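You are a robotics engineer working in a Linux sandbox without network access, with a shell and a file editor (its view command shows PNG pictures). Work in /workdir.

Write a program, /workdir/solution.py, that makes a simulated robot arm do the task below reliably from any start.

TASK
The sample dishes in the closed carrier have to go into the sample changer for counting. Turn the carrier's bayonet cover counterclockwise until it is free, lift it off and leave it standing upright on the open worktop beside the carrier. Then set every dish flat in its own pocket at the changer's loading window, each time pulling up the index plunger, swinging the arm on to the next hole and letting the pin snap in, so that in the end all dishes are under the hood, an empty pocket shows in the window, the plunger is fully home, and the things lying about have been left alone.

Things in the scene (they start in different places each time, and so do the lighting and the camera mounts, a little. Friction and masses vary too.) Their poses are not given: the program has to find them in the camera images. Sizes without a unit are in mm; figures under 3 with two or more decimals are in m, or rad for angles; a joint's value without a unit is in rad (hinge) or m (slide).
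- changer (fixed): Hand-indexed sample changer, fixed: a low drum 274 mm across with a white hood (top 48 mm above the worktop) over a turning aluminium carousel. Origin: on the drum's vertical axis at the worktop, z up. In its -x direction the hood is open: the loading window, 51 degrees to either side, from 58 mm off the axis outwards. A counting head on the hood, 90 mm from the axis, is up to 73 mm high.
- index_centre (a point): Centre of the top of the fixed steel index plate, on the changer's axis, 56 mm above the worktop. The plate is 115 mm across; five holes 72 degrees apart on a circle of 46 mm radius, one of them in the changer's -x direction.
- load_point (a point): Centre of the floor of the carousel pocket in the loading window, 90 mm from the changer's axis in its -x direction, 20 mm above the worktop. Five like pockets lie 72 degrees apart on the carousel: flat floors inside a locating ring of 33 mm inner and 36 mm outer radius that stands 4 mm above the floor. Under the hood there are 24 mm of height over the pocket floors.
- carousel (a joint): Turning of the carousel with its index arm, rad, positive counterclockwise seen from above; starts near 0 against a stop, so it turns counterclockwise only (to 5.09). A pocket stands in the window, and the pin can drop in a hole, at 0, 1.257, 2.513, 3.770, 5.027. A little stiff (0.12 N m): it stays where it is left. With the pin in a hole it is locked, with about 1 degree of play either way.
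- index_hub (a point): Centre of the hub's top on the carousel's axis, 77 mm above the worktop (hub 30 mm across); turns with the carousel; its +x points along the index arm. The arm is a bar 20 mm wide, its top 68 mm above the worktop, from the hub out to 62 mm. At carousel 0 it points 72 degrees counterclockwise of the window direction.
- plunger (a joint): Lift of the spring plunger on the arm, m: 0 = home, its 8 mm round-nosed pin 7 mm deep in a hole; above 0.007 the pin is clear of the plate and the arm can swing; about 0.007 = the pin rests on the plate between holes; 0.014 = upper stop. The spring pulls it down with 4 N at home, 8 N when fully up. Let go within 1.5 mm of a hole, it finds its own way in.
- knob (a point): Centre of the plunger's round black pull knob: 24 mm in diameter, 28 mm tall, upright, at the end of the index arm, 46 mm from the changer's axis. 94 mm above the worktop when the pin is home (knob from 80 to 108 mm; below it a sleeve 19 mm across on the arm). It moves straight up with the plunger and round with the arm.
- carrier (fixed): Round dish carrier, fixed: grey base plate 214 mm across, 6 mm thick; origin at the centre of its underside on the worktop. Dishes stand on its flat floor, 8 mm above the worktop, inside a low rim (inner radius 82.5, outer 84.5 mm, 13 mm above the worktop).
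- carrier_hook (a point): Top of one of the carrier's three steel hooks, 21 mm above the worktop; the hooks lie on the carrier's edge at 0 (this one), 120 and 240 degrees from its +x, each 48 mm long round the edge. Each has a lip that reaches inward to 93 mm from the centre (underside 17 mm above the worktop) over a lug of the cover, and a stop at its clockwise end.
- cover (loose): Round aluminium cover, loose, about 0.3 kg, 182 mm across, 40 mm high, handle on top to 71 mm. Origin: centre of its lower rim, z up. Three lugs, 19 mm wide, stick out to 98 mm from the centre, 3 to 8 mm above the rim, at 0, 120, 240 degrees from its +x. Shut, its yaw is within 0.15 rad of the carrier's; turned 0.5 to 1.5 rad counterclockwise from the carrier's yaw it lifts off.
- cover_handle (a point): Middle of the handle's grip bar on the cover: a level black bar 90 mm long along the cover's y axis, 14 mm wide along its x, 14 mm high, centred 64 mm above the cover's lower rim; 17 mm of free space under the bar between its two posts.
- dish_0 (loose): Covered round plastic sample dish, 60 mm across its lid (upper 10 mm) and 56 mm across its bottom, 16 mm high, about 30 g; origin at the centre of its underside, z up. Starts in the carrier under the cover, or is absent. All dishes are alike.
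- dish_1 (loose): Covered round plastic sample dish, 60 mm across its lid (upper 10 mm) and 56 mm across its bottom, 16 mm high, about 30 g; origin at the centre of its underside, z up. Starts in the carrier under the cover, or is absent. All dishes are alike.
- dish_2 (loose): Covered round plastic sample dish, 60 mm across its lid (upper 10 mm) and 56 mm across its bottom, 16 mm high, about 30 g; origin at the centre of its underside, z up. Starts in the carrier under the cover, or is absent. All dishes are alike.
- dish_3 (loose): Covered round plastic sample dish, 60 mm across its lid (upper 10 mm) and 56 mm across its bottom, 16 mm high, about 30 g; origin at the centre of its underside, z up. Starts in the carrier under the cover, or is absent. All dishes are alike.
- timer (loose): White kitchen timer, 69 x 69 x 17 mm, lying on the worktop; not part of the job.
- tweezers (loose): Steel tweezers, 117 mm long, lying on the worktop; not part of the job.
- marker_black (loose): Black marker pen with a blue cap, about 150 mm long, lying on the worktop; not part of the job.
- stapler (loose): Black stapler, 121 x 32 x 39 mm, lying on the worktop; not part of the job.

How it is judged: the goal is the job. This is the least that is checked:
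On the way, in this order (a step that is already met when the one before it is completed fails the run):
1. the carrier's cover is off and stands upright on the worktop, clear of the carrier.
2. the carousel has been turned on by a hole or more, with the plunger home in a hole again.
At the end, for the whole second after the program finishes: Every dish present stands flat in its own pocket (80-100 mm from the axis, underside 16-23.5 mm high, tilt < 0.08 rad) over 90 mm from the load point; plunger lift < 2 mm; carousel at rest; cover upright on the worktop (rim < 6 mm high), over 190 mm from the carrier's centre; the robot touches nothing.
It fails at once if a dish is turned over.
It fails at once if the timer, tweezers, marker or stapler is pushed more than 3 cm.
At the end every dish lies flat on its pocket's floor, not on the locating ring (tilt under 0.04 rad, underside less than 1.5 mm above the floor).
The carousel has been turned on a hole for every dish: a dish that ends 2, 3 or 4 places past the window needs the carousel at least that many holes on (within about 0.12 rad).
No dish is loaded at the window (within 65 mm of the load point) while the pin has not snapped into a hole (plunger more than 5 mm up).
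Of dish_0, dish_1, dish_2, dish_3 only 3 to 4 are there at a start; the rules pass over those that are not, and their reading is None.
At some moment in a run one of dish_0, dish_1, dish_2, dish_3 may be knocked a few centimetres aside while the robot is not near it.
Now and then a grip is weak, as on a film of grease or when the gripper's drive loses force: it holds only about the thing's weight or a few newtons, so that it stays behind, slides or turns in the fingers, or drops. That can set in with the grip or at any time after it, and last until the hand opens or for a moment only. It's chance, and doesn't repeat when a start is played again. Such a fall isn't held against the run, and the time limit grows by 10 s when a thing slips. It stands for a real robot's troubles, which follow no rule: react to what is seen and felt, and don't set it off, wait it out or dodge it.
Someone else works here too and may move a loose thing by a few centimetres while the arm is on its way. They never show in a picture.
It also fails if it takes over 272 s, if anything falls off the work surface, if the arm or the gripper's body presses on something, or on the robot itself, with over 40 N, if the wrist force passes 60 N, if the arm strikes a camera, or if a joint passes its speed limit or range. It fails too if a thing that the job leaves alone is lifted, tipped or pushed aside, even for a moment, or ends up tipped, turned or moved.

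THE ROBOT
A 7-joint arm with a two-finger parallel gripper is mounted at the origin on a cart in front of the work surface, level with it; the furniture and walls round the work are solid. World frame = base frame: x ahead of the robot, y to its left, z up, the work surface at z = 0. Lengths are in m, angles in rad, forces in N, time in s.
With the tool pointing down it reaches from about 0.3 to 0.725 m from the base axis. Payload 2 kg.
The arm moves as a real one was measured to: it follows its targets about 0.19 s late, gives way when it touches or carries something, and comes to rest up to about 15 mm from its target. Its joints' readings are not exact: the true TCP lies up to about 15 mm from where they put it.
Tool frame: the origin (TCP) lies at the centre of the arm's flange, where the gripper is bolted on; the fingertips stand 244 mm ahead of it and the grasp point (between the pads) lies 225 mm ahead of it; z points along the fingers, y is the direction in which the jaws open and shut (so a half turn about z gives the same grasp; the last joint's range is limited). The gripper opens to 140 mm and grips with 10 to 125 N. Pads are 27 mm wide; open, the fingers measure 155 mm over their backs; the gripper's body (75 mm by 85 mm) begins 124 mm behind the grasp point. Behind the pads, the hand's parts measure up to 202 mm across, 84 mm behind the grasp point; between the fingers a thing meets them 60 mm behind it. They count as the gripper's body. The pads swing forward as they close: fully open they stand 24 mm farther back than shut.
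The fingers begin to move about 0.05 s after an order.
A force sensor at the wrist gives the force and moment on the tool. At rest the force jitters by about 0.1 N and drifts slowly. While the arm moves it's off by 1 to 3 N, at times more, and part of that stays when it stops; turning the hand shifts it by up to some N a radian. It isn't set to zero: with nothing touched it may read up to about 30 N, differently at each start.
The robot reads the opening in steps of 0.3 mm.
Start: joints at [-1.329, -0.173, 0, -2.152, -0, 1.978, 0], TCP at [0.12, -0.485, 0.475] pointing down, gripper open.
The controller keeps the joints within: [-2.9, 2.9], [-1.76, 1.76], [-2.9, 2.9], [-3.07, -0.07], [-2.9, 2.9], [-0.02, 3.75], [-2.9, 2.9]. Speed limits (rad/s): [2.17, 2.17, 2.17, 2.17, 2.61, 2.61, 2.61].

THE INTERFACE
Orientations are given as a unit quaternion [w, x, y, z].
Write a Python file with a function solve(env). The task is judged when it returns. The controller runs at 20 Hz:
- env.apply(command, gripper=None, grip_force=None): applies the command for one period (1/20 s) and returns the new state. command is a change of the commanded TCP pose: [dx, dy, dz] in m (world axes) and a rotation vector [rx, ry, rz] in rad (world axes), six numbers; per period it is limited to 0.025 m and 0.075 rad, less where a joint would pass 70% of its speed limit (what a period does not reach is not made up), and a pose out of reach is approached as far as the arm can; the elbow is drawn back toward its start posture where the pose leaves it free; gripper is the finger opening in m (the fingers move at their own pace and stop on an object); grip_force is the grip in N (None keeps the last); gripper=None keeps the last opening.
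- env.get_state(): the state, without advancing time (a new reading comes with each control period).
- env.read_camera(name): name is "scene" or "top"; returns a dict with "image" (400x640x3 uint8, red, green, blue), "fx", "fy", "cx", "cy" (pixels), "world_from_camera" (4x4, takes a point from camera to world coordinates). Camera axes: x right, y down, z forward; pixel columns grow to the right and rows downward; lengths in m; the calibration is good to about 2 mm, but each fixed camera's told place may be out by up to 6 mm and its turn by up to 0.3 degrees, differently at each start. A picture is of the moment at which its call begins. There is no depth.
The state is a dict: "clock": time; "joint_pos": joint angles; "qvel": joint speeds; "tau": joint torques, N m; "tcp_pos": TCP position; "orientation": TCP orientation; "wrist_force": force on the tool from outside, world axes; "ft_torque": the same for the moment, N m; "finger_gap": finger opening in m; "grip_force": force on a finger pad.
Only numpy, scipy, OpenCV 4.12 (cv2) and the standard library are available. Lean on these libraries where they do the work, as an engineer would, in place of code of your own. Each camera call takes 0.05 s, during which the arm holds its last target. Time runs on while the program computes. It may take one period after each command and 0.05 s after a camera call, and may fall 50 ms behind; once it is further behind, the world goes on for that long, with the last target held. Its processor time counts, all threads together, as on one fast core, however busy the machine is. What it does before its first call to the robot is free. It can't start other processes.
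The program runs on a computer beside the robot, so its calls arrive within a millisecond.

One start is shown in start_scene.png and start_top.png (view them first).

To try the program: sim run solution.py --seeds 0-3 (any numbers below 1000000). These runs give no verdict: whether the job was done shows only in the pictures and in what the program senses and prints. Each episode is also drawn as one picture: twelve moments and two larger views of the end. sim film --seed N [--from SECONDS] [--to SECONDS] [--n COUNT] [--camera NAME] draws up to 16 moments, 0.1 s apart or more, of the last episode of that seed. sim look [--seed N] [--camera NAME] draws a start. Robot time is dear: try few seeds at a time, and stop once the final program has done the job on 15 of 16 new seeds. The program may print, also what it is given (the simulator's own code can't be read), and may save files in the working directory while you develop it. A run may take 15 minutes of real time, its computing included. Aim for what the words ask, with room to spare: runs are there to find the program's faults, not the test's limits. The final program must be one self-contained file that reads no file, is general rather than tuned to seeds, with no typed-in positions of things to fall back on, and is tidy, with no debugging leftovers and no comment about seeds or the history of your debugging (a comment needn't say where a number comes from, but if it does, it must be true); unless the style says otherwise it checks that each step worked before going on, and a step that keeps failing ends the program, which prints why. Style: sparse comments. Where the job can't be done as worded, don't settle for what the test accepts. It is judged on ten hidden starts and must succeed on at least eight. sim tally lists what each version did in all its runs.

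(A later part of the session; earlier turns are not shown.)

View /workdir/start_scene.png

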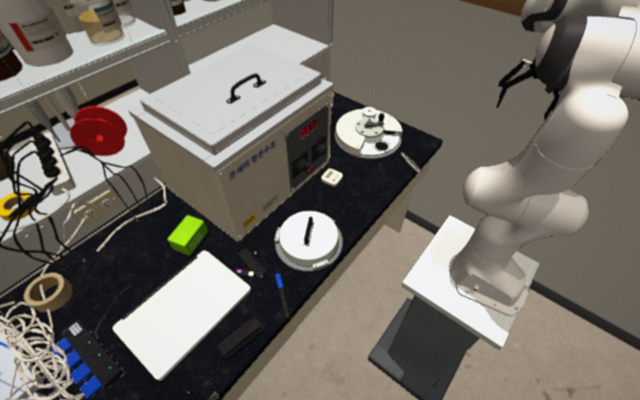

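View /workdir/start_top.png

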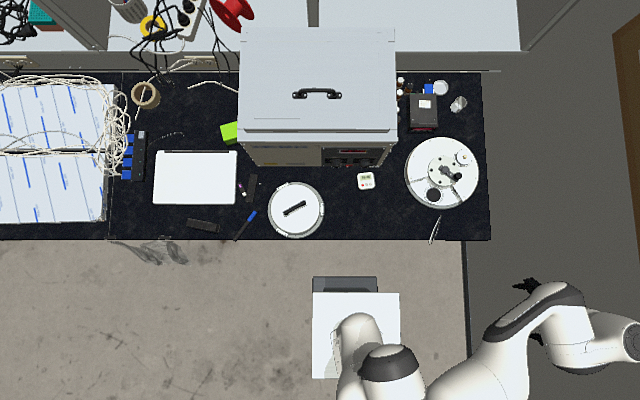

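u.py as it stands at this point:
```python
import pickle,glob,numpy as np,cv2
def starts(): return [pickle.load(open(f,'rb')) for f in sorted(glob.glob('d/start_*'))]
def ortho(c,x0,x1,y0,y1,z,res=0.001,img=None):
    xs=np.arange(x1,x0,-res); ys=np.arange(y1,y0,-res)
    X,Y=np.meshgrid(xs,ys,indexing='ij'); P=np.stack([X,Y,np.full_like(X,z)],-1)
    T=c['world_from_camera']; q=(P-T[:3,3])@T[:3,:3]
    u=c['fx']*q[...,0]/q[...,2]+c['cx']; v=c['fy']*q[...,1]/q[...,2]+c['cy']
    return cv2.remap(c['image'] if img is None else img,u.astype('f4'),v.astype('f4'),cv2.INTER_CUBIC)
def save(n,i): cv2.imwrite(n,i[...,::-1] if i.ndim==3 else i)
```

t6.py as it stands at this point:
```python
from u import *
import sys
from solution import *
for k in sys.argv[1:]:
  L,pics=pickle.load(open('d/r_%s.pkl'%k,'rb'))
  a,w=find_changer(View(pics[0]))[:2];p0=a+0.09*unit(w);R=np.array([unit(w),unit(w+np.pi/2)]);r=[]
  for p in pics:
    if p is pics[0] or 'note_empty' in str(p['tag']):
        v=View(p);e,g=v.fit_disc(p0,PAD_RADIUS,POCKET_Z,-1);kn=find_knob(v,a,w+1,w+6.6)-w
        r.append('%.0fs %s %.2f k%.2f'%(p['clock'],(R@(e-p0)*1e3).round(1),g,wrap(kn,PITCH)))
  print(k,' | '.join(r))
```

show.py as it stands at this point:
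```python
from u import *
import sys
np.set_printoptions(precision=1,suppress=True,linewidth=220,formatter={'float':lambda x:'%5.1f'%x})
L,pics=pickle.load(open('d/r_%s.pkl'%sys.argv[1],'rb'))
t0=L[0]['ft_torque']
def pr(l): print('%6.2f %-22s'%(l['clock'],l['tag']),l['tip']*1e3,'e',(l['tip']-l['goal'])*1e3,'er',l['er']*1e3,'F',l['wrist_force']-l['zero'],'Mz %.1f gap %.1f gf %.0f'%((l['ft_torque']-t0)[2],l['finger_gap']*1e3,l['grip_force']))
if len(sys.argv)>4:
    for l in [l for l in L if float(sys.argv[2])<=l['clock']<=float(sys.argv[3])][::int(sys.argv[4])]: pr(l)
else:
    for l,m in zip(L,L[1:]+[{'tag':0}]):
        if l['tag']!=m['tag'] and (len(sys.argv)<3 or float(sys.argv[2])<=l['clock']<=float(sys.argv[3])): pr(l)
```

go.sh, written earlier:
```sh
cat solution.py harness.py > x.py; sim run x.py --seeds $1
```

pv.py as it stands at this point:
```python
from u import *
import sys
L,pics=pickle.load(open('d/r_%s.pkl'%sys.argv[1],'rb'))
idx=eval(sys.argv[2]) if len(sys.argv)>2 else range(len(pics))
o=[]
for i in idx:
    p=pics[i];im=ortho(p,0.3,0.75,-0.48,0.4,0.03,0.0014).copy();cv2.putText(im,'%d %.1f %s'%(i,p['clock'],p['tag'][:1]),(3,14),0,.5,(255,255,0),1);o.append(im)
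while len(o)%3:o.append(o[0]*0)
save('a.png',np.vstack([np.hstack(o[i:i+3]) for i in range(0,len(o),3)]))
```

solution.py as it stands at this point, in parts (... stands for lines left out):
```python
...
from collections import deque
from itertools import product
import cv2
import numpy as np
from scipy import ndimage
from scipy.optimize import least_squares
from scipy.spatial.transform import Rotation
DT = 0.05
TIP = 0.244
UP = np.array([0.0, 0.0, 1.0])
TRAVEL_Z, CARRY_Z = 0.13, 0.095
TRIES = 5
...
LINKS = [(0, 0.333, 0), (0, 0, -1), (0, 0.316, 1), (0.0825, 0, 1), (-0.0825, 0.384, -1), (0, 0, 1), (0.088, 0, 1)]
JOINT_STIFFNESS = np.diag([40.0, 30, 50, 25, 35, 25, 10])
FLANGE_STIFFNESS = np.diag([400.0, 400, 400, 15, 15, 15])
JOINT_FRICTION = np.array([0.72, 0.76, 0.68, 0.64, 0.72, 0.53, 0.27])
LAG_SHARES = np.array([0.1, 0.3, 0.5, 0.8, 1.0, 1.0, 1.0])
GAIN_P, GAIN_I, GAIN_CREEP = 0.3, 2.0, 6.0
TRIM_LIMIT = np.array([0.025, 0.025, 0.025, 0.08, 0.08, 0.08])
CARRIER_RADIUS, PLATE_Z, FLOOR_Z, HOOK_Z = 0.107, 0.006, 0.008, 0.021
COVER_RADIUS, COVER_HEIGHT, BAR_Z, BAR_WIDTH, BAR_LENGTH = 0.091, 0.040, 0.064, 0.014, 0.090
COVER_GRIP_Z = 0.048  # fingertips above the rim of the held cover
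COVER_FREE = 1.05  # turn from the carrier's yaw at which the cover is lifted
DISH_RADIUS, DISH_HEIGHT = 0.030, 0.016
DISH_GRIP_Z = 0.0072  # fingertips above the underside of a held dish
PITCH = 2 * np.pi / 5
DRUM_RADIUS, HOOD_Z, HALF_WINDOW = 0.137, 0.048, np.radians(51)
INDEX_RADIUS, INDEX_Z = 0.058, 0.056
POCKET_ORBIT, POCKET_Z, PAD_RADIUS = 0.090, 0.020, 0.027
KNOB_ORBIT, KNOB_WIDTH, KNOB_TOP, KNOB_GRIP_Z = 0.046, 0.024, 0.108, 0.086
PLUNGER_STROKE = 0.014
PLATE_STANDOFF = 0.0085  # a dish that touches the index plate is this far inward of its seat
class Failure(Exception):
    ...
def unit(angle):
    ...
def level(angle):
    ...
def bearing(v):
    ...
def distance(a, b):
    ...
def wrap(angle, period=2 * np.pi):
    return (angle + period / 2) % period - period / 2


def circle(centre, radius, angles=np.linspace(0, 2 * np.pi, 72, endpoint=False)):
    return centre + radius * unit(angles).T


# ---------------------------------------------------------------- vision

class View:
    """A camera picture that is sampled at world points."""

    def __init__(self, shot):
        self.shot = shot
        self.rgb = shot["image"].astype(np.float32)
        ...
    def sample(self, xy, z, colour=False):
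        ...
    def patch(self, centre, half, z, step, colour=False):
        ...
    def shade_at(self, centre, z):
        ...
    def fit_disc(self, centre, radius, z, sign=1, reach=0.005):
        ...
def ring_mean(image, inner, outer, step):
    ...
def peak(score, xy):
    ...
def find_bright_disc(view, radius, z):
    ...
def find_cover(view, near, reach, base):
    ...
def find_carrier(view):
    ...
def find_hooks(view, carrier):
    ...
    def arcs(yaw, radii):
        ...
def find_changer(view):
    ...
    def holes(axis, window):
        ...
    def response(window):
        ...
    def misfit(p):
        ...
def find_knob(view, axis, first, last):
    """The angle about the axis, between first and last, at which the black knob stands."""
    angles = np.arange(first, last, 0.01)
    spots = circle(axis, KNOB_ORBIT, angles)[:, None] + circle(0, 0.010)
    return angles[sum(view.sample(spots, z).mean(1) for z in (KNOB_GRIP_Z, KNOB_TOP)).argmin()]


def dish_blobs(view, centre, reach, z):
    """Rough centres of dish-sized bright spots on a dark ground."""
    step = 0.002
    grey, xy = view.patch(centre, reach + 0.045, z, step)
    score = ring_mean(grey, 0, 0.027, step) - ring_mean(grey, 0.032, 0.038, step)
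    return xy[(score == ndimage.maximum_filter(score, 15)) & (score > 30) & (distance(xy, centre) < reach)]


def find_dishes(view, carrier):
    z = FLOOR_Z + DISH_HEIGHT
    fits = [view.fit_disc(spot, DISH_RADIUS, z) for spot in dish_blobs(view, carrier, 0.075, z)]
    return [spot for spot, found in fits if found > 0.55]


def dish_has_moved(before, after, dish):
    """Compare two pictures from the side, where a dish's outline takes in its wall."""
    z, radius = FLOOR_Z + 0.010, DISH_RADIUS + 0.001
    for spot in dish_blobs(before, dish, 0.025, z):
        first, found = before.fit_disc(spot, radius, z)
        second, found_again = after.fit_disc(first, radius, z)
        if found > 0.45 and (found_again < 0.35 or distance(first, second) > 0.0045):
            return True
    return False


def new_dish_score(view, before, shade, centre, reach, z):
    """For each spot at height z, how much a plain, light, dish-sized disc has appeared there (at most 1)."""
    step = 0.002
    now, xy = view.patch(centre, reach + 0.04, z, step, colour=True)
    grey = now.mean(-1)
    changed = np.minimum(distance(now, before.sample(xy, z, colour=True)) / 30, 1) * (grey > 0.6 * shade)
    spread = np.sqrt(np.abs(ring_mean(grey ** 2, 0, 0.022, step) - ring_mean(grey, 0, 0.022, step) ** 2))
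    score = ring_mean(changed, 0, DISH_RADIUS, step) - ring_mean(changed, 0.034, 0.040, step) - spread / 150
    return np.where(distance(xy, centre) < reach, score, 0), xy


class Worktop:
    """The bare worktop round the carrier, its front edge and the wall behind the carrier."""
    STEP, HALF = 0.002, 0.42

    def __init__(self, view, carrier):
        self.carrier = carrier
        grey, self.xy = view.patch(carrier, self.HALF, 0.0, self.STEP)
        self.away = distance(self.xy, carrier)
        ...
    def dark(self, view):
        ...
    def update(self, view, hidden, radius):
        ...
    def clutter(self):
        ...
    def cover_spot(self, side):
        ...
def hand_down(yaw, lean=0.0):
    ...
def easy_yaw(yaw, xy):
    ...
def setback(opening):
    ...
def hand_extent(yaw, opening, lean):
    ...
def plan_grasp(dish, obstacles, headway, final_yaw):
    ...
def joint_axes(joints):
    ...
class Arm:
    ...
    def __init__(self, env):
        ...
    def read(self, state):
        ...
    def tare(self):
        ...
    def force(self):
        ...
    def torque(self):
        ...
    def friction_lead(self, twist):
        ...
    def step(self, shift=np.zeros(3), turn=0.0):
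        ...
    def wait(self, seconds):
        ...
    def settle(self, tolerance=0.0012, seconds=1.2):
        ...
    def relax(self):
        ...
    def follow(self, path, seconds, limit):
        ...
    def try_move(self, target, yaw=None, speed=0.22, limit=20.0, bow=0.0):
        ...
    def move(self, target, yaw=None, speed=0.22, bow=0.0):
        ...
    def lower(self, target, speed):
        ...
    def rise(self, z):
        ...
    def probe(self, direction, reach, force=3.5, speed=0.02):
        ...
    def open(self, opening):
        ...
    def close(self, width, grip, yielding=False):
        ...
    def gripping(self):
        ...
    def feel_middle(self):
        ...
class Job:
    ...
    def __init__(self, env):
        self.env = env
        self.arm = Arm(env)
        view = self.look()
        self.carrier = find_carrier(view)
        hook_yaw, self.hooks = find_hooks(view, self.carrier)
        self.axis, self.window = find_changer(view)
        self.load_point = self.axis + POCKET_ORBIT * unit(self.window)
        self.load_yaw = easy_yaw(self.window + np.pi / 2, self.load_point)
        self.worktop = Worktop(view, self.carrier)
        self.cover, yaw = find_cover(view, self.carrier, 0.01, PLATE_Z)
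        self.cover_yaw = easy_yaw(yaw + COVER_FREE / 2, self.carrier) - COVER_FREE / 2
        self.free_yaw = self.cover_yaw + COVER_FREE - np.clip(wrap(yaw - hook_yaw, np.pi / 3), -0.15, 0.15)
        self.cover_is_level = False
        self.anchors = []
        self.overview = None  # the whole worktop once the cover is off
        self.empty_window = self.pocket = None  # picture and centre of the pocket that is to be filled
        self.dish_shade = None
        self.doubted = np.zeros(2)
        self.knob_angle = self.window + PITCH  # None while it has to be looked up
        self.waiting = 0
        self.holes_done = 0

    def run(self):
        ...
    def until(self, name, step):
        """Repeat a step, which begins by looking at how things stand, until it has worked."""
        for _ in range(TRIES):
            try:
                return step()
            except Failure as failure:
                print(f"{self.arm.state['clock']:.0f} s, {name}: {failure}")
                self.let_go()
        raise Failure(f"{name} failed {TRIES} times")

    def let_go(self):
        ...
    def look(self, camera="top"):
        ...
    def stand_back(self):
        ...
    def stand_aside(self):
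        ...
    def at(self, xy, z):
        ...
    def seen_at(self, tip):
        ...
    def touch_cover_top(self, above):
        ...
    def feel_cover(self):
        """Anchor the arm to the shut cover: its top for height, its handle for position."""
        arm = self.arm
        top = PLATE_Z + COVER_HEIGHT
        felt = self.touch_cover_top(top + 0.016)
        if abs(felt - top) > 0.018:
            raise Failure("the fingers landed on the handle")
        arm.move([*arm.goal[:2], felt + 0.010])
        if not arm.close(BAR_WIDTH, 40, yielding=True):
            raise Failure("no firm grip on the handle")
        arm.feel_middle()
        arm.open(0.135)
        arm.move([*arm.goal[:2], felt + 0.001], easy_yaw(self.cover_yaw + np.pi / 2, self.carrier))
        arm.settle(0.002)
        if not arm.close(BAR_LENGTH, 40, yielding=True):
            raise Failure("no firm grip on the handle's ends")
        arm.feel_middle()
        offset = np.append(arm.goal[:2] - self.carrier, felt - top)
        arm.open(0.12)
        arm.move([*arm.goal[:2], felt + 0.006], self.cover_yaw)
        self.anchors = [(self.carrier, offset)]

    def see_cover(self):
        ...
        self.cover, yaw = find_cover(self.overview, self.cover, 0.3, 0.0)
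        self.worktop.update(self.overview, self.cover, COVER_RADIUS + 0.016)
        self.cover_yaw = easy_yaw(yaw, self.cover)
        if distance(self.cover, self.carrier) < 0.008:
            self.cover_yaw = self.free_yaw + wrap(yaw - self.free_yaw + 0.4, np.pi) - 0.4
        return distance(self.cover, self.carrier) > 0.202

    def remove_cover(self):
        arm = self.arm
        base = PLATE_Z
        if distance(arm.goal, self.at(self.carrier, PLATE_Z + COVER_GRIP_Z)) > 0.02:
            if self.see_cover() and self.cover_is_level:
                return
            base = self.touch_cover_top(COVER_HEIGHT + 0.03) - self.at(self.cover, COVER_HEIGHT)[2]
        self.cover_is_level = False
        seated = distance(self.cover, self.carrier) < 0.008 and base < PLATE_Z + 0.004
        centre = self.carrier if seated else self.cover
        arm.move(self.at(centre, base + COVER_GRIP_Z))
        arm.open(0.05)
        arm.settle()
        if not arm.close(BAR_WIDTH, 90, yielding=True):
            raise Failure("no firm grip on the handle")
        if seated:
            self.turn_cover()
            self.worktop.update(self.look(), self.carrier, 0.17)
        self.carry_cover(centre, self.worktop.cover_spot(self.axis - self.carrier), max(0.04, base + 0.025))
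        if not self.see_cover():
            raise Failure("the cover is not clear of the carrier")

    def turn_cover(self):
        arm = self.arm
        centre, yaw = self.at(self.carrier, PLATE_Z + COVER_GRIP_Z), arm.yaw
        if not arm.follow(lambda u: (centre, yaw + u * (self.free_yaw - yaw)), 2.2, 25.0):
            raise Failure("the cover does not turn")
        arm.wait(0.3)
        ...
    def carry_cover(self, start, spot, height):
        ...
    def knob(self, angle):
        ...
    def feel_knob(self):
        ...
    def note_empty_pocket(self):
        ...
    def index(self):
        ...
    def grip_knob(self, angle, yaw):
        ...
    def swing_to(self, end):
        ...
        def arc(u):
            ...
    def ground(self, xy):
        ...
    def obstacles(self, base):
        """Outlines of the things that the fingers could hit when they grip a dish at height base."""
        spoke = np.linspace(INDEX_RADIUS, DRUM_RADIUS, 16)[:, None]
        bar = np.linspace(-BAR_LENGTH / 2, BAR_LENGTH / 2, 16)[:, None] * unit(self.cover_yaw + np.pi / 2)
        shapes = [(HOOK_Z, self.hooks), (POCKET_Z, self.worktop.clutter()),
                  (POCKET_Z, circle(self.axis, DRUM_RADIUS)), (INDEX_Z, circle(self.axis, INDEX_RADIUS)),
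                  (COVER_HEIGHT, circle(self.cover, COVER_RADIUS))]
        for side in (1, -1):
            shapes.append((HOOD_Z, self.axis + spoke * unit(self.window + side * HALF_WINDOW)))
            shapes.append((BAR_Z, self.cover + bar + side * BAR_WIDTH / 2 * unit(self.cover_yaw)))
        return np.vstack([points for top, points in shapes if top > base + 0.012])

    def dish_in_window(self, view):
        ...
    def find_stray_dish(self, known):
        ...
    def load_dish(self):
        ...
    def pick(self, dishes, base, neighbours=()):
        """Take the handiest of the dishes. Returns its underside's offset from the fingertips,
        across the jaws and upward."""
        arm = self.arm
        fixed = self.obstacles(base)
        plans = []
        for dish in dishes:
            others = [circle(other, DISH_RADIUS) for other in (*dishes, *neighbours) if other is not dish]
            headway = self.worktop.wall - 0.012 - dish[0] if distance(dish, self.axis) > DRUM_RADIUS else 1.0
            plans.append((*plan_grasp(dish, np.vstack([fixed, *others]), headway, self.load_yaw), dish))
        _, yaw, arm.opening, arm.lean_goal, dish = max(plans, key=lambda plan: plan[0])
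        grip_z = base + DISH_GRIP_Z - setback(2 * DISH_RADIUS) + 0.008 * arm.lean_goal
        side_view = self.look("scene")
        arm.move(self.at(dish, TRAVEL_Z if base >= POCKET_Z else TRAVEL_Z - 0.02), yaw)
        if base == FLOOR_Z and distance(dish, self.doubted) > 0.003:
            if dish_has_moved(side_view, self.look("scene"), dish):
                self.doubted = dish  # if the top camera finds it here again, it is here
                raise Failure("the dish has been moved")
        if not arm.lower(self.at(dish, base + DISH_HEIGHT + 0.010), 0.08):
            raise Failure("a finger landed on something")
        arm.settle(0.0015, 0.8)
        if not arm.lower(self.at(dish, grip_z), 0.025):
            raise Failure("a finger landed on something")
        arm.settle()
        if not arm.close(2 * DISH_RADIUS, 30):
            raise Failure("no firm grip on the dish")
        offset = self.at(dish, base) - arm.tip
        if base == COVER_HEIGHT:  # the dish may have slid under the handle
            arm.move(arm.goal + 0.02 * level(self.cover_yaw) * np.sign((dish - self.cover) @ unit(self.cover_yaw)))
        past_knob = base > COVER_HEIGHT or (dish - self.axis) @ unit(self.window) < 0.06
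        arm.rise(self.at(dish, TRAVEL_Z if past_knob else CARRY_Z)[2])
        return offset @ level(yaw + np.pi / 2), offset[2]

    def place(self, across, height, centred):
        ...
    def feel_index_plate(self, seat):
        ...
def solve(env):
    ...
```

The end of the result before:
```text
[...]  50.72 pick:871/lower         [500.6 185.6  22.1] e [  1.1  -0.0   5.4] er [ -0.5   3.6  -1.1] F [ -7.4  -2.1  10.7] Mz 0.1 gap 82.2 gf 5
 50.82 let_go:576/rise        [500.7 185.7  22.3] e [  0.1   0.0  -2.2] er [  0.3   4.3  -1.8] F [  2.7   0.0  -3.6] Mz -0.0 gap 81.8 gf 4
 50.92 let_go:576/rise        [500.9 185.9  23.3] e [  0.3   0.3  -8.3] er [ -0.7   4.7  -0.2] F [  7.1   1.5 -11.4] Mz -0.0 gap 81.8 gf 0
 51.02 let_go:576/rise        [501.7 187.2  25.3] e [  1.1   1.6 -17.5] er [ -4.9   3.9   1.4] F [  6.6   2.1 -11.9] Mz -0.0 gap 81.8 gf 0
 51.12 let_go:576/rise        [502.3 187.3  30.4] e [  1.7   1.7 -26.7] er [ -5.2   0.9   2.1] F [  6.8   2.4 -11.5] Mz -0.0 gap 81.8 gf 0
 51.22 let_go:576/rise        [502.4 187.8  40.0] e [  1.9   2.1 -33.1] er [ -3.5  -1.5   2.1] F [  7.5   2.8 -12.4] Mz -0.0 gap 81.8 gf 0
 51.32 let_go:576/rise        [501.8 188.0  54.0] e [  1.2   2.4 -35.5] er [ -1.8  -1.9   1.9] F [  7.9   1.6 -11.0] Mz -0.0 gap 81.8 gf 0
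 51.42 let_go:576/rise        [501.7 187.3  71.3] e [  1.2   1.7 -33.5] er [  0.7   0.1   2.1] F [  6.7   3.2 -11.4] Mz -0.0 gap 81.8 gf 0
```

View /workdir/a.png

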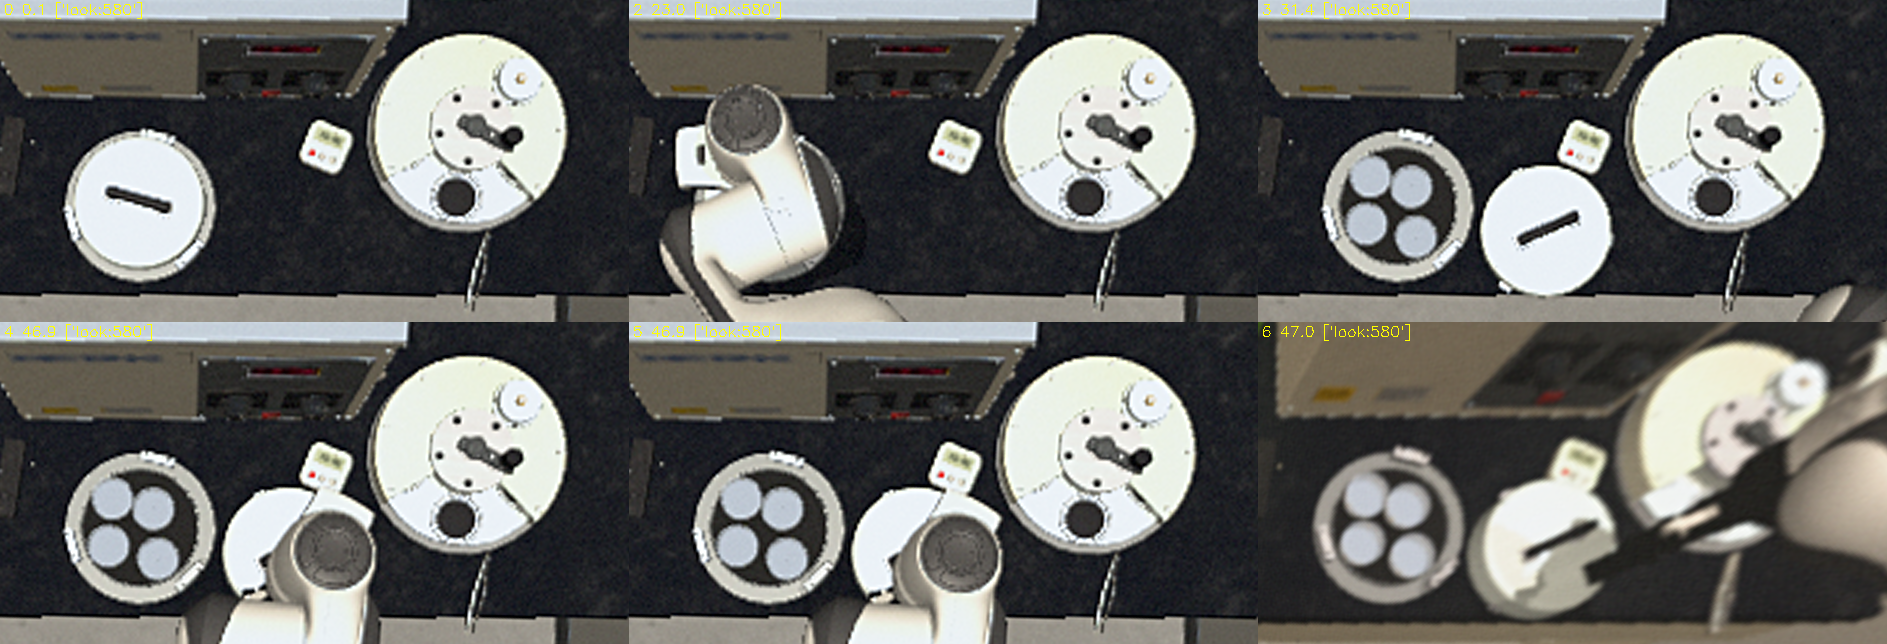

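```bash
cd /workdir; cp solution.py old.py; python3 - <<'E'
s=open('solution.py').read()
def between(a,b,new):
    global s
    i=s.index(a); j=s.index(b,i); s=s[:i]+new+s[j:]
between("def dish_blobs","def new_dish_score",'''def find_dishes(view, carrier):
    """Centres of the round gaps that the dishes make in the carrier's dark floor."""
    step, z = 0.001, FLOOR_Z + DISH_HEIGHT
    grey, xy = view.patch(carrier, 0.1, z, step)
    away = distance(xy, carrier)
    inside = away < 0.079
    dark, light = np.percentile(grey[inside], [5, 95])
    floor = inside & (grey < dark + max(0.5 * (light - dark), 40))
    room = ndimage.distance_transform_edt(~floor) * step
    outline = xy[ndimage.binary_dilation(floor) & ~floor & (away < 0.076)]
    tops = (room == ndimage.maximum_filter(room, 7)) & (room > 0.025) & (away < 0.066)
    dishes = []
    for spot in xy[tops][np.argsort(-room[tops])]:
        edge = outline[distance(outline, spot) < DISH_RADIUS + 0.004]
        if len(edge) > 40 and all(distance(spot, dish) > 0.05 for dish in dishes):
            dishes.append(least_squares(lambda p: distance(edge, p) - DISH_RADIUS, spot,
                                        loss="cauchy", f_scale=0.001).x)
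    return dishes


def dish_has_moved(before, after, dish):
    """Compare two pictures from the side, where a dish's outline takes in its wall."""
    step, z, radius = 0.002, FLOOR_Z + 0.010, DISH_RADIUS + 0.001
    grey, xy = before.patch(dish, 0.07, z, step)
    score = ring_mean(grey, 0, 0.027, step) - ring_mean(grey, 0.032, 0.038, step)
    first, found = before.fit_disc(peak(score * (distance(xy, dish) < 0.022), xy), radius, z)
    second, found_again = after.fit_disc(first, radius, z)
    return found > 0.45 and (found_again < 0.35 or distance(first, second) > 0.0045)


''')
open('solution.py','w').write(s)
E
cat > t8.py <<'E'
from u import *
import old,os,sys
from solution import *
np.set_printoptions(precision=1,suppress=True,linewidth=250)
for f in sorted(glob.glob('d/r_*.pkl')):
  L,pics=pickle.load(open(f,'rb'));c=find_carrier(View(pics[0]));r=[];E=[]
  for p in pics:
    if p['name']=='top' and p['clock']>30 and 'stand_' in str(p['tag']):
        v=View(p);a=find_dishes(v,c);b=old.find_dishes(v,c);r.append('%d'%len(a)+('' if len(a)==len(b) else '(%d)'%len(b)))
        E+=[min(a,key=lambda x:distance(x,d))-d for d in b if a]
  print(f,*r,np.mean(E,0)*1e3,np.abs(E).max(0)*1e3)
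E
python3 t8.py
```

```text
d/r_0111.pkl 3 3 3 2 2 2 2 2 2(1) 2 2 1 1 1 1 0 0 0 0 0 0 0 0 0 [-0.1  0.4] [2.  1.8]
d/r_0369.pkl 3 3 3 2 2 2 2 1 1 1 1 0 0 0 0 [-0.8  0.2] [1.8 0.8]
d/r_1541.pkl 4(3) 4(3) 4(3) 4(3) 4(3) 4(3) 4(3) [-1.1  0.2] [1.7 1.6]
d/r_2753.pkl 3 2 2 1 1 0 0 [-0.3 -0.3] [1.8 1.5]
d/r_4314.pkl 3 3 3 2 2 2 1 1 1 1 0 0 0 [-1.1 -0.5] [2.  1.8]
d/r_4360.pkl 3 3 3 2 2 2 2 1 1 0 0 [-1.   0.5] [2.  1.8]
d/r_8151.pkl 4 3 3 2 2 1 1 0 0 [-0.7 -0.9] [1.5 1.7]
d/r_9720.pkl 4 4 3 3 3 3 2 2 2 1 1 1 1 1 0 0 [-0.2 -0.7] [2.5 1.4]
d/r_9748.pkl 4 4 4 3 3 3 3 3 3 2 2 2 2 1 1 1 1 0 0 0 0 [-0.  -0.9] [1.7 1.9]
```

```bash
cd /workdir; python3 - <<'E'
s=open('solution.py').read()
a='''            dishes.append(least_squares(lambda p: distance(edge, p) - DISH_RADIUS, spot,
                                        loss="cauchy", f_scale=0.001).x)
'''
b='''            fit = least_squares(lambda p: np.append(distance(edge, p[:2]), DISH_RADIUS) - p[2], [*spot, DISH_RADIUS],
                                loss="cauchy", f_scale=0.001)
            dishes.append(fit.x[:2]);RR.append(fit.x[2])
'''
s=s.replace(a,b)
open('solution.py','w').write(s+'RR=[]\n')
E
echo 'print(np.percentile(RR,[0,10,50,90,100])*1e3)' >> t8.py; python3 t8.py; sed -i 's/;RR.append(fit.x\[2\])//; /^RR=\[\]/d' solution.py; sed -i '$d' t8.py
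python3 - <<'E'
from u import *
import old
from solution import *
o=[]
for k in ['1541','0111','9748','9720']:
  L,pics=pickle.load(open('d/r_%s.pkl'%k,'rb'));c=find_carrier(View(pics[0]));p=[p for p in pics if p['name']=='top' and p['clock']>40][0]
  im=ortho(p,c[0]-.09,c[0]+.0899,c[1]-.09,c[1]+.0899,.024,.0004).copy()[:450,:450]
  for D,col in ((find_dishes(View(p),c),(255,0,0)),(old.find_dishes(View(p),c),(0,200,0))):
    for d in D: cv2.circle(im,(round(224.75-(d-c)[1]/.0004),round(224.75-(d-c)[0]/.0004)),75,col,1)
  o.append(im)
save('a.png',np.hstack(o))
E
```

View /workdir/a.png

```text
d/r_0111.pkl 3 3 3 2 2 2 2 2 2(1) 2 2 1 1 1 1 0 0 0 0 0 0 0 0 0 [-0.5 -0.4] [1.  0.8]
d/r_0369.pkl 3 3 3 2 2 2 2 1 1 1 1 0 0 0 0 [-0.6 -0.3] [1.1 0.8]
d/r_1541.pkl 4(3) 4(3) 4(3) 4(3) 4(3) 4(3) 4(3) [-0.6 -0.1] [0.7 0.5]
d/r_2753.pkl 3 2 2 1 1 0 0 [-0.8 -0.5] [1.  0.7]
d/r_4314.pkl 3 3 3 2 2 2 1 1 1 1 0 0 0 [-0.7 -0.5] [1.1 0.7]
d/r_4360.pkl 3 3 3 2 2 2 2 1 1 0 0 [-0.6 -0.1] [0.7 0.7]
d/r_8151.pkl 4 3 3 2 2 1 1 0 0 [-0.8 -0.4] [1.  0.7]
d/r_9720.pkl 4 4 3 3 3 3 2 2 2 1 1 1 1 1 0 0 [-0.5 -0.4] [1.  0.8]
d/r_9748.pkl 4 4 4 3 3 3 3 3 3 2 2 2 2 1 1 1 1 0 0 0 0 [-0.3 -0.4] [0.6 0.7]
[28.7 28.7 28.9 29.1 29.3]
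```

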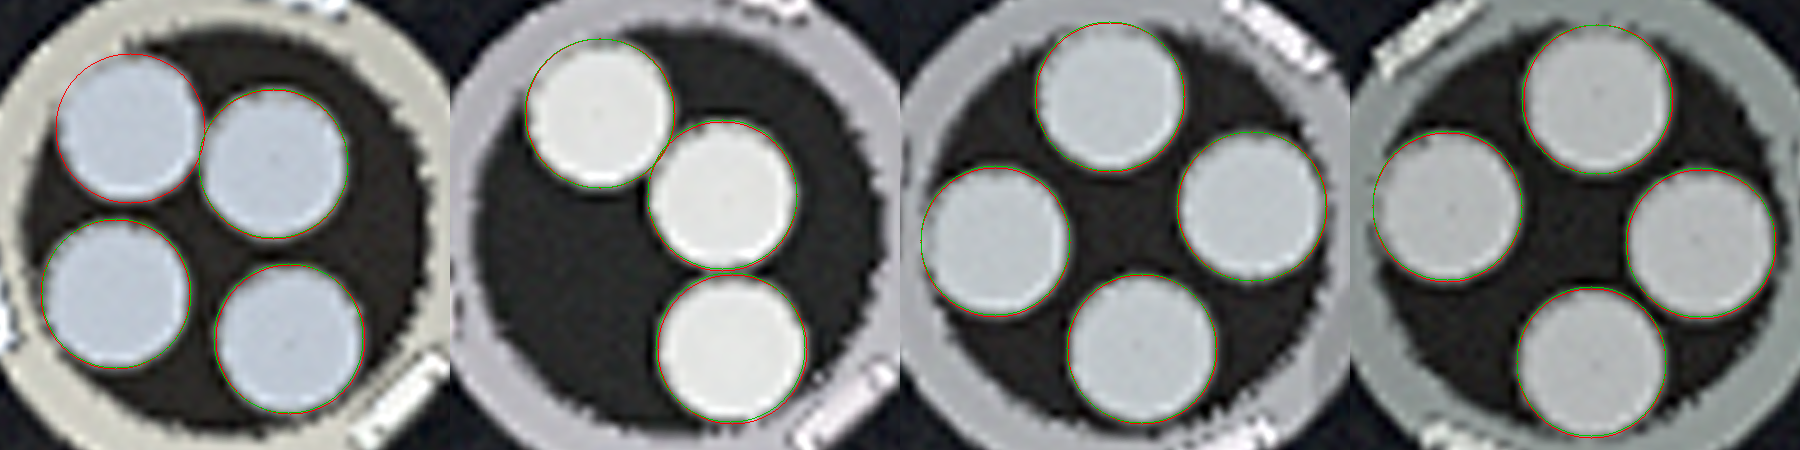

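```bash
cd /workdir; cat > t9.py <<'E'
from solution import *
rng=np.random.default_rng(0);R=[]
for it in range(400):
    c=np.array([rng.uniform(.44,.475),.22]);a0=rng.uniform(0,7)
    P=circle(0,1,a0+np.arange(4)*np.pi/2+rng.uniform(-.06,.06,4))*rng.uniform(.048,.053,(4,1))
    v=unit(rng.uniform(0,7))*rng.uniform(.015,.04)/40
    for k in range(60):
        if k<40:P[0]+=v
        for _ in range(3):
          for i in range(4):
            for j in range(i):
                d=P[i]-P[j];n=np.linalg.norm(d)
                if n<.06:P[i]+=d/n*(.06-n)/2;P[j]-=d/n*(.06-n)/2
            n=np.linalg.norm(P[i]);P[i]*=min(1,.0545/n)
    h=rng.uniform(0,7);ang=(h+np.arange(3)[:,None]*2*np.pi/3+np.linspace(-.24,.24,13)).ravel()
    hooks=np.vstack([circle(c,r,ang) for r in (.093,.1,.107)]);D=list(P+c);m=[]
    while len(D)>1:
        pl=[plan_grasp(d,np.vstack([hooks]+[circle(o,.03) for o in D if o is not d]),.61-d[0],-2.) for d in D]
        i=np.argmax([p[0] for p in pl]);m.append(pl[i][0]+.0006*abs(pl[i][1]+2)+.03*pl[i][3]);D.pop(i)
    R.append(m)
print(np.percentile(R,[0,1,3,10,25,50],axis=0).round(4)*1e3)
E
python3 t9.py
```

```text
[[ 5.7  7.6  6.6]
 [ 7.3  8.1  8.7]
 [ 8.   8.6 11. ]
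 [ 9.1 10.3 11. ]
 [10.1 11.  11. ]
 [11.  11.  11. ]]
```

```bash
cd /workdir; sed -i 's/;print(r)//' exp2.py; cat solution.py exp2.py harness.py > x.py; sim run x.py --seeds 8; cat > sm.py <<'E'
from u import *
import sys
from solution import *
np.set_printoptions(precision=1,suppress=True,linewidth=250)
for k in sys.argv[1:]:
  L,pics=pickle.load(open('d/r_%s.pkl'%k,'rb'))
  Q=np.array([l['joint_pos'] for l in L]);mz=[abs(l['ft_torque'][2]-L[0]['ft_torque'][2]) for l in L if l['tag'].startswith('turn_cover')]
  ends=[l for l,m in zip(L,L[1:]) if l['tag']!=m['tag']]
  z=[l['tip'][2]*1e3 for l in ends if l['tag'].startswith('place') and l['tag'].endswith('probe')]
  c=find_carrier(View(pics[0]));a,w=find_changer(View(pics[0]));W=Worktop(View(pics[0]),c);v=View(pics[-2]);cv=find_cover(v,c-[0,.25],.2,0)[0]
  cl=distance(W.clutter(),cv).min();tm=cv2.absdiff(pics[0]['image'],pics[-2]['image']).max(-1)
  print(k,'q7 %.2f %.2f Mz %.1f'%(Q[:,6].min(),Q[:,6].max(),max(mz)),'seat z',np.array(z),'cover: from carrier %.0f edge %.0f clutter %.0f'%(distance(cv,c)*1e3,(cv[0]-W.front)*1e3,cl*1e3),'left',len(find_dishes(v,c)))
E
python3 sm.py 1541; python3 t6.py 1541
```

```text
seed 8: ran (78.35 s, 0.2 s of it while the program computed)
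  peaks (forces smoothed over 0.04 s; joint_speed as a share of its limit): {'wrist_N': 11.29, 'joint_speed': 0.7}; upsets: ['dish_3 knocked at 25.7 s']
  printed:
    50 s, loading a dish: a finger landed on something
    57 s, loading a dish: a finger landed on something
    63 s, loading a dish: a finger landed on something
    69 s, loading a dish: a finger landed on something
    76 s, loading a dish: a finger landed on something
    Stopped: loading a dish failed 5 times
    log 1541
seed 8 drawn, picture: /workdir/pics/film_27_8.png
1 run
1541 q7 -1.99 1.06 Mz 4.1 seat z [] cover: from carrier 211 edge 87 clutter 102 left 0
1541 0s [-0.1  0. ] 0.99 k-0.07 | 47s [ 0.  -0.6] 0.93 k-0.09
```

```bash
cd /workdir; python3 show.py 1541 48 51; python3 - <<'E'
from u import *
from solution import *
L,pics=pickle.load(open('d/r_1541.pkl','rb'));v=View(pics[0]);c=find_carrier(v);h=find_hooks(v,c)[1]
p=[p for p in pics if p['name']=='top' and p['clock']>40][0];D=find_dishes(View(p),c);print(c,D)
for d in D: print(d,plan_grasp(d,np.vstack([h]+[circle(o,.03) for o in D if o is not d]),.045,-1.7),plan_grasp(d,np.vstack([h]+[circle(o,.03) for o in D if o is not d]),.61-d[0],-1.7))
E
```

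```text
 48.13 pick:869/move          [491.4 179.0 115.1] e [ -7.4  -6.6   2.8] er [ -6.0   9.3 -39.9] F [ -0.5  -0.9   1.8] Mz -0.0 gap 81.8 gf 0
 49.13 pick:874/lower         [497.9 184.2  43.0] e [ -1.0  -1.3   6.8] er [ -3.7  -3.3  -6.9] F [ -0.3  -0.7  -1.4] Mz -0.0 gap 81.8 gf 0
 49.58 pick:876/settle        [499.1 186.1  35.7] e [  0.3   0.6  -0.6] er [ -2.5   0.2  -5.0] F [ -0.2  -0.2  -0.7] Mz -0.1 gap 81.8 gf 0
 50.38 pick:877/lower         [500.2 185.7  22.1] e [  1.4   0.2   5.4] er [ -1.0   3.8  -1.8] F [ -7.3  -2.3  11.6] Mz 0.0 gap 82.2 gf 5
[0.46569023 0.2056105 ] [array([0.41986875, 0.17967949]), array([0.48999377, 0.18627809]), array([0.50442944, 0.24336792]), array([0.43783199, 0.24938462])]
[0.41986875 0.17967949] (np.float64(-0.006015861824172128), np.float64(-1.7264363736202135), 0.082, 0.2) (np.float64(0.01054786182417213), np.float64(-0.9464363736202128), 0.082, 0.0)
[0.48999377 0.18627809] (np.float64(0.0012272602601116041), np.float64(-1.8275058517228835), 0.082, 0.2) (np.float64(0.007227260260111604), np.float64(-1.8275058517228835), 0.082, 0.0)
[0.50442944 0.24336792] (np.float64(0.0009902363582443806), np.float64(-1.8012774862452074), 0.082, 0.2) (np.float64(0.006990236358244381), np.float64(-1.8012774862452074), 0.082, 0.0)
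[0.43783199 0.24938462] (np.float64(-0.0060161775108617125), np.float64(-1.673037481897146), 0.082, 0.2) (np.float64(0.0026720330802565404), np.float64(-2.4530374818971468), 0.068, 0.0)
```

```bash
cd /workdir; python3 - <<'E'
s=open('solution.py').read()
def rep(a,b,n=1):
    global s
    assert s.count(a)==n,a
    s=s.replace(a,b)
rep('''# ---------------------------------------------------------------- vision
''','''def disc(centre, radius):
    """Points that fill a disc from its edge as far inward as a finger could get."""
    return np.vstack([circle(centre, radius - depth) for depth in (0, 0.007, 0.014, 0.021, 0.028)])


# ---------------------------------------------------------------- vision
''')
rep("(POCKET_Z, circle(self.axis, DRUM_RADIUS)), (INDEX_Z, circle(self.axis, INDEX_RADIUS)),","(POCKET_Z, disc(self.axis, DRUM_RADIUS)), (INDEX_Z, disc(self.axis, INDEX_RADIUS)),")
rep("(COVER_HEIGHT, circle(self.cover, COVER_RADIUS))]","(COVER_HEIGHT, disc(self.cover, COVER_RADIUS))]")
rep("            shapes.append((HOOD_Z, self.axis + spoke * unit(self.window + side * HALF_WINDOW)))\n","""            for under in (0, 0.07, 0.14, 0.21):
                shapes.append((HOOD_Z, self.axis + spoke * unit(self.window + side * (HALF_WINDOW + under))))
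""")
rep("[circle(other, DISH_RADIUS) for","[disc(other, DISH_RADIUS) for")
rep('"""Outlines of the things that','"""Points on the things that')
open('solution.py','w').write(s)
E
sed -i 's/circle(o,.03)/disc(o,.03)/; s/range(400)/range(300)/' t9.py; python3 t9.py
```

```text
[[ 5.7  7.6  6.4]
 [ 7.3  8.1  9.9]
 [ 7.8  8.6 11. ]
 [ 9.1 10.3 11. ]
 [10.1 11.  11. ]
 [11.  11.  11. ]]
```

```bash
cd /workdir; cat > exp2.py <<'E'

_pick=Job.pick
def pick(self,d,b,n=()):
    if self.holes_done>=2: self.worktop.wall=max(x[0] for x in d)+0.057
    r=_pick(self,d,b,n);print('lean',self.arm.lean,r);return r
Job.pick=pick
E
cat solution.py exp2.py harness.py > x.py; sim run x.py --seeds 8;python3 sm.py 1541; python3 t6.py 1541
```

```text
seed 8: ran (147.07 s, 0.28 s of it while the program computed)
  peaks (forces smoothed over 0.04 s; joint_speed as a share of its limit): {'wrist_N': 13.91, 'joint_speed': 0.7}; upsets: ['dish_3 knocked at 25.6 s']
  printed:
    lean 0.0 (np.float64(-0.0005839428719062064), np.float64(-0.005417885618424814))
    lean 0.0 (np.float64(-0.00011342460327152155), np.float64(-0.005374347832490382))
    lean 0.0 (np.float64(-0.00080152709078729), np.float64(-0.0054893728405801916))
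    lean 0.2 (np.float64(-0.0008514547713889063), np.float64(-0.0074723781040988545))
    Done: 4 dishes loaded in 145 s
    log 1541
seed 8 drawn, picture: /workdir/pics/film_28_8.png
1 run
1541 q7 -1.99 2.27 Mz 4.1 seat z [28.  28.6 28.5 30.1] cover: from carrier 211 edge 87 clutter 102 left 0
1541 0s [-0.1  0. ] 0.99 k-0.07 | 47s [ 0.1 -0.4] 0.96 k-0.08 | 71s [ 0.  -0.6] 0.94 k-0.00 | 94s [-0.  -0.9] 1.00 k0.07 | 120s [ 0. -1.] 1.00 k0.03 | 143s [ 0.1 -0.6] 0.97 k-0.04
```

```bash
cd /workdir; python3 - <<'E'
s=open('solution.py').read()
def rep(a,b,n=1):
    global s
    assert s.count(a)==n,a
    s=s.replace(a,b)
rep("        self.cover_is_level = False\n        self.anchors = []\n","        self.astride_handle = self.cover_is_level = False\n        self.anchors = []  # seen points, each with the offset of the arm's reading there\n")
rep("        self.anchors = [(self.carrier, offset)]\n","        self.anchors = [(self.carrier, offset)]\n        self.astride_handle = True\n")
rep("        if distance(arm.goal, self.at(self.carrier, PLATE_Z + COVER_GRIP_Z)) > 0.02:\n","        if not self.astride_handle:\n")
rep("        self.cover_is_level = False\n        seated","        self.astride_handle = self.cover_is_level = False\n        seated")
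rep("    def remove_cover(self):\n",'    def remove_cover(self):\n        """Bring the cover from wherever it is to the open worktop, unless it stands there already."""\n')
rep('"""Repeat a step, which begins by looking at how things stand, until it has worked."""','"""Repeat a step until it has worked."""')
open('solution.py','w').write(s)
E
sh go.sh 20-23 | tee o.txt; K=$(grep -o 'log [0-9]*' o.txt | cut -d' ' -f2); python3 sm.py $K; python3 t6.py $K
```

```text
seed 20: ran (31.99 s, 0.14 s of it while the program computed)
  peaks (forces smoothed over 0.04 s; joint_speed as a share of its limit): {'wrist_N': 10.5, 'joint_speed': 0.7}
  printed:
    29 s, taking the cover off: the cover is not in sight
    29 s, taking the cover off: the cover is not in sight
    30 s, taking the cover off: the cover is not in sight
    30 s, taking the cover off: the cover is not in sight
    31 s, taking the cover off: the cover is not in sight
    Stopped: taking the cover off failed 5 times
    log 8508
seed 21: ran (140.05 s, 0.25 s of it while the program computed)
  peaks (forces smoothed over 0.04 s; joint_speed as a share of its limit): {'wrist_N': 14.46, 'joint_speed': 0.68}; upsets: ['dish_0 knocked at 40.5 s']
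  printed:
    51 s, loading a dish: no firm grip on the dish
    60 s, loading a dish: no firm grip on the dish
    Done: 3 dishes loaded in 138 s
    log 3773
seed 22: ran (147.47 s, 0.27 s of it while the program computed)
  peaks (forces smoothed over 0.04 s; joint_speed as a share of its limit): {'wrist_N': 13.64, 'joint_speed': 0.79}
  printed:
    Done: 4 dishes loaded in 146 s
    log 9977
seed 23: ran (34.29 s, 0.14 s of it while the program computed)
  peaks (forces smoothed over 0.04 s; joint_speed as a share of its limit): {'wrist_N': 10.28, 'joint_speed': 0.79}; upsets: ['dish_3 knocked at 32.9 s']
  printed:
    31 s, taking the cover off: the cover is not in sight
    32 s, taking the cover off: the cover is not in sight
    32 s, taking the cover off: the cover is not in sight
    32 s, taking the cover off: the cover is not in sight
    33 s, taking the cover off: the cover is not in sight
    Stopped: taking the cover off failed 5 times
    log 2554
seed 20 drawn, picture: /workdir/pics/film_32_20.png
seed 21 drawn, picture: /workdir/pics/film_32_21.png
seed 22 drawn, picture: /workdir/pics/film_32_22.png
seed 23 drawn, picture: /workdir/pics/film_32_23.png
4 run
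8508 0s [0.2 0.1] 0.92 k-0.06
3773 0s [0.2 0.2] 1.00 k-0.08 | 46s [ 0.3 -1.1] 0.97 k-0.08 | 89s [ 0.4 -1. ] 0.99 k-0.04 | 112s [ 0.4 -1. ] 0.99 k0.01 | 136s [ 0.2 -0.7] 0.99 k0.06
9977 0s [0.  0.4] 0.99 k-0.08 | 45s [-0.1 -0.9] 0.99 k-0.08 | 71s [-0.  -0.6] 0.99 k-0.00 | 95s [-0.2 -1.2] 0.96 k0.06 | 120s [ 0.2 -1.6] 1.00 k0.03 | 144s [-0.3 -0.5] 1.00 k-0.04
2554 0s [-0.   0.8] 0.97 k-0.04
Traceback (most recent call last):
  File "/workdir/sm.py", line 10, in <module>
    c=find_carrier(View(pics[0]));a,w=find_changer(View(pics[0]));W=Worktop(View(pics[0]),c);v=View(pics[-2]);cv=find_cover(v,c-[0,.25],.2,0)[0]
                                                                                                                 ~~~~~~~~~~^^^^^^^^^^^^^^^^^^
  File "/workdir/solution.py", line 155, in find_cover
    raise Failure("the cover is not in sight")
solution.Failure: the cover is not in sight
```

```bash
cd /workdir; python3 - <<'E'
from u import *
from solution import *
o=[]
for k in ['8508','2554']:
  L,pics=pickle.load(open('d/r_%s.pkl'%k,'rb'));c=find_carrier(View(pics[0]));p=pics[-2];view=View(p)
  step=.002;near=c;reach=.3
  grey, xy = view.patch(near, reach + 0.1, .04, step)
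  bright = (grey > 0.65 * np.percentile(grey, 95)).astype(np.float32)
  score = ring_mean(bright, 0.055, 0.088, step) - ring_mean(bright, 0, 0.008, step) / 4
  ce=peak(score * (distance(xy, near) < reach), xy);print(c,ce,view.fit_disc(ce,.0895,.04))
  o.append(ortho(p,0.28,0.72,-0.46,0.42,0.03,0.001))
save('a.png',np.hstack(o))
E
python3 show.py 3773 49 61 | grep close;python3 show.py 3773 50 51.2 2
```

View /workdir/a.png

```text
[0.44761229 0.22790751] [0.55361229 0.50790751] (array([0.55629332, 0.50828907]), np.float64(0.18055555555555555))
[0.46167046 0.23666051] [ 0.42967046 -0.06133949] (array([ 0.43407401, -0.06341429]), np.float64(0.16666666666666666))
 51.28 pick:888/close         [520.3 241.5  15.4] e [  0.6   0.3   0.5] er [ -0.6   1.8   0.5] F [  1.0   0.2   1.7] Mz -0.2 gap 57.8 gf 14
 59.88 pick:888/close         [520.5 241.2  16.0] e [  0.9   0.3   1.1] er [ -0.4   2.3  -1.8] F [  0.2   0.9  -0.1] Mz -0.2 gap 58.1 gf 11
 50.03 pick:885/lower         [520.2 240.6  32.9] e [  0.5  -0.6   8.4] er [  0.5   2.6  -0.7] F [ -0.5   0.5   0.0] Mz -0.2 gap 81.8 gf 0
 50.13 pick:885/lower         [520.0 240.4  29.9] e [  0.3  -0.8   9.1] er [  1.1   3.3  -0.9] F [ -0.5   0.4   0.3] Mz -0.2 gap 81.8 gf 0
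 50.23 pick:885/lower         [519.9 240.6  26.0] e [  0.2  -0.6   8.4] er [  0.9   2.7  -0.4] F [ -0.4   0.2  -0.0] Mz -0.2 gap 81.8 gf 0
 50.33 pick:885/lower         [519.9 241.0  21.9] e [  0.2  -0.3   6.3] er [ -0.0   1.7   0.7] F [ -0.6   0.3  -0.5] Mz -0.2 gap 81.8 gf 0
 50.43 pick:885/lower         [519.9 241.0  18.3] e [  0.2  -0.2   3.4] er [ -0.1   0.9   1.5] F [ -0.5   0.7  -0.6] Mz -0.2 gap 81.8 gf 0
 50.53 pick:887/settle        [519.6 240.8  15.8] e [ -0.1  -0.4   1.0] er [  0.6  -0.5   1.8] F [ -0.6   0.2  -0.8] Mz -0.1 gap 81.8 gf 0
 50.63 pick:887/settle        [519.2 240.5  15.1] e [ -0.5  -0.7   0.2] er [  1.3  -1.8   1.5] F [ -0.9   0.2   0.1] Mz -0.1 gap 81.8 gf 0
 50.73 pick:888/close         [519.3 240.7  15.0] e [ -0.4  -0.5   0.1] er [  1.1  -1.4   1.1] F [  0.3   0.1  -0.1] Mz -0.2 gap 77.1 gf 0
 50.83 pick:888/close         [519.7 241.1  15.0] e [  0.0  -0.1   0.1] er [  0.2  -0.0   0.8] F [  0.2   0.1  -0.2] Mz -0.1 gap 67.0 gf 0
 50.93 pick:888/close         [520.4 241.6  15.5] e [  0.7   0.4   0.6] er [ -0.9   2.1   0.7] F [ -0.7  -0.6  -0.2] Mz -0.2 gap 57.5 gf 19
 51.03 pick:888/close         [520.4 241.6  15.6] e [  0.8   0.4   0.7] er [ -0.8   2.3   0.6] F [  0.2   0.0  -0.2] Mz -0.2 gap 56.9 gf 31
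 51.13 pick:888/close         [520.4 241.6  15.5] e [  0.7   0.4   0.6] er [ -0.7   2.1   0.6] F [  0.4  -0.1   2.4] Mz -0.2 gap 56.9 gf 31
```

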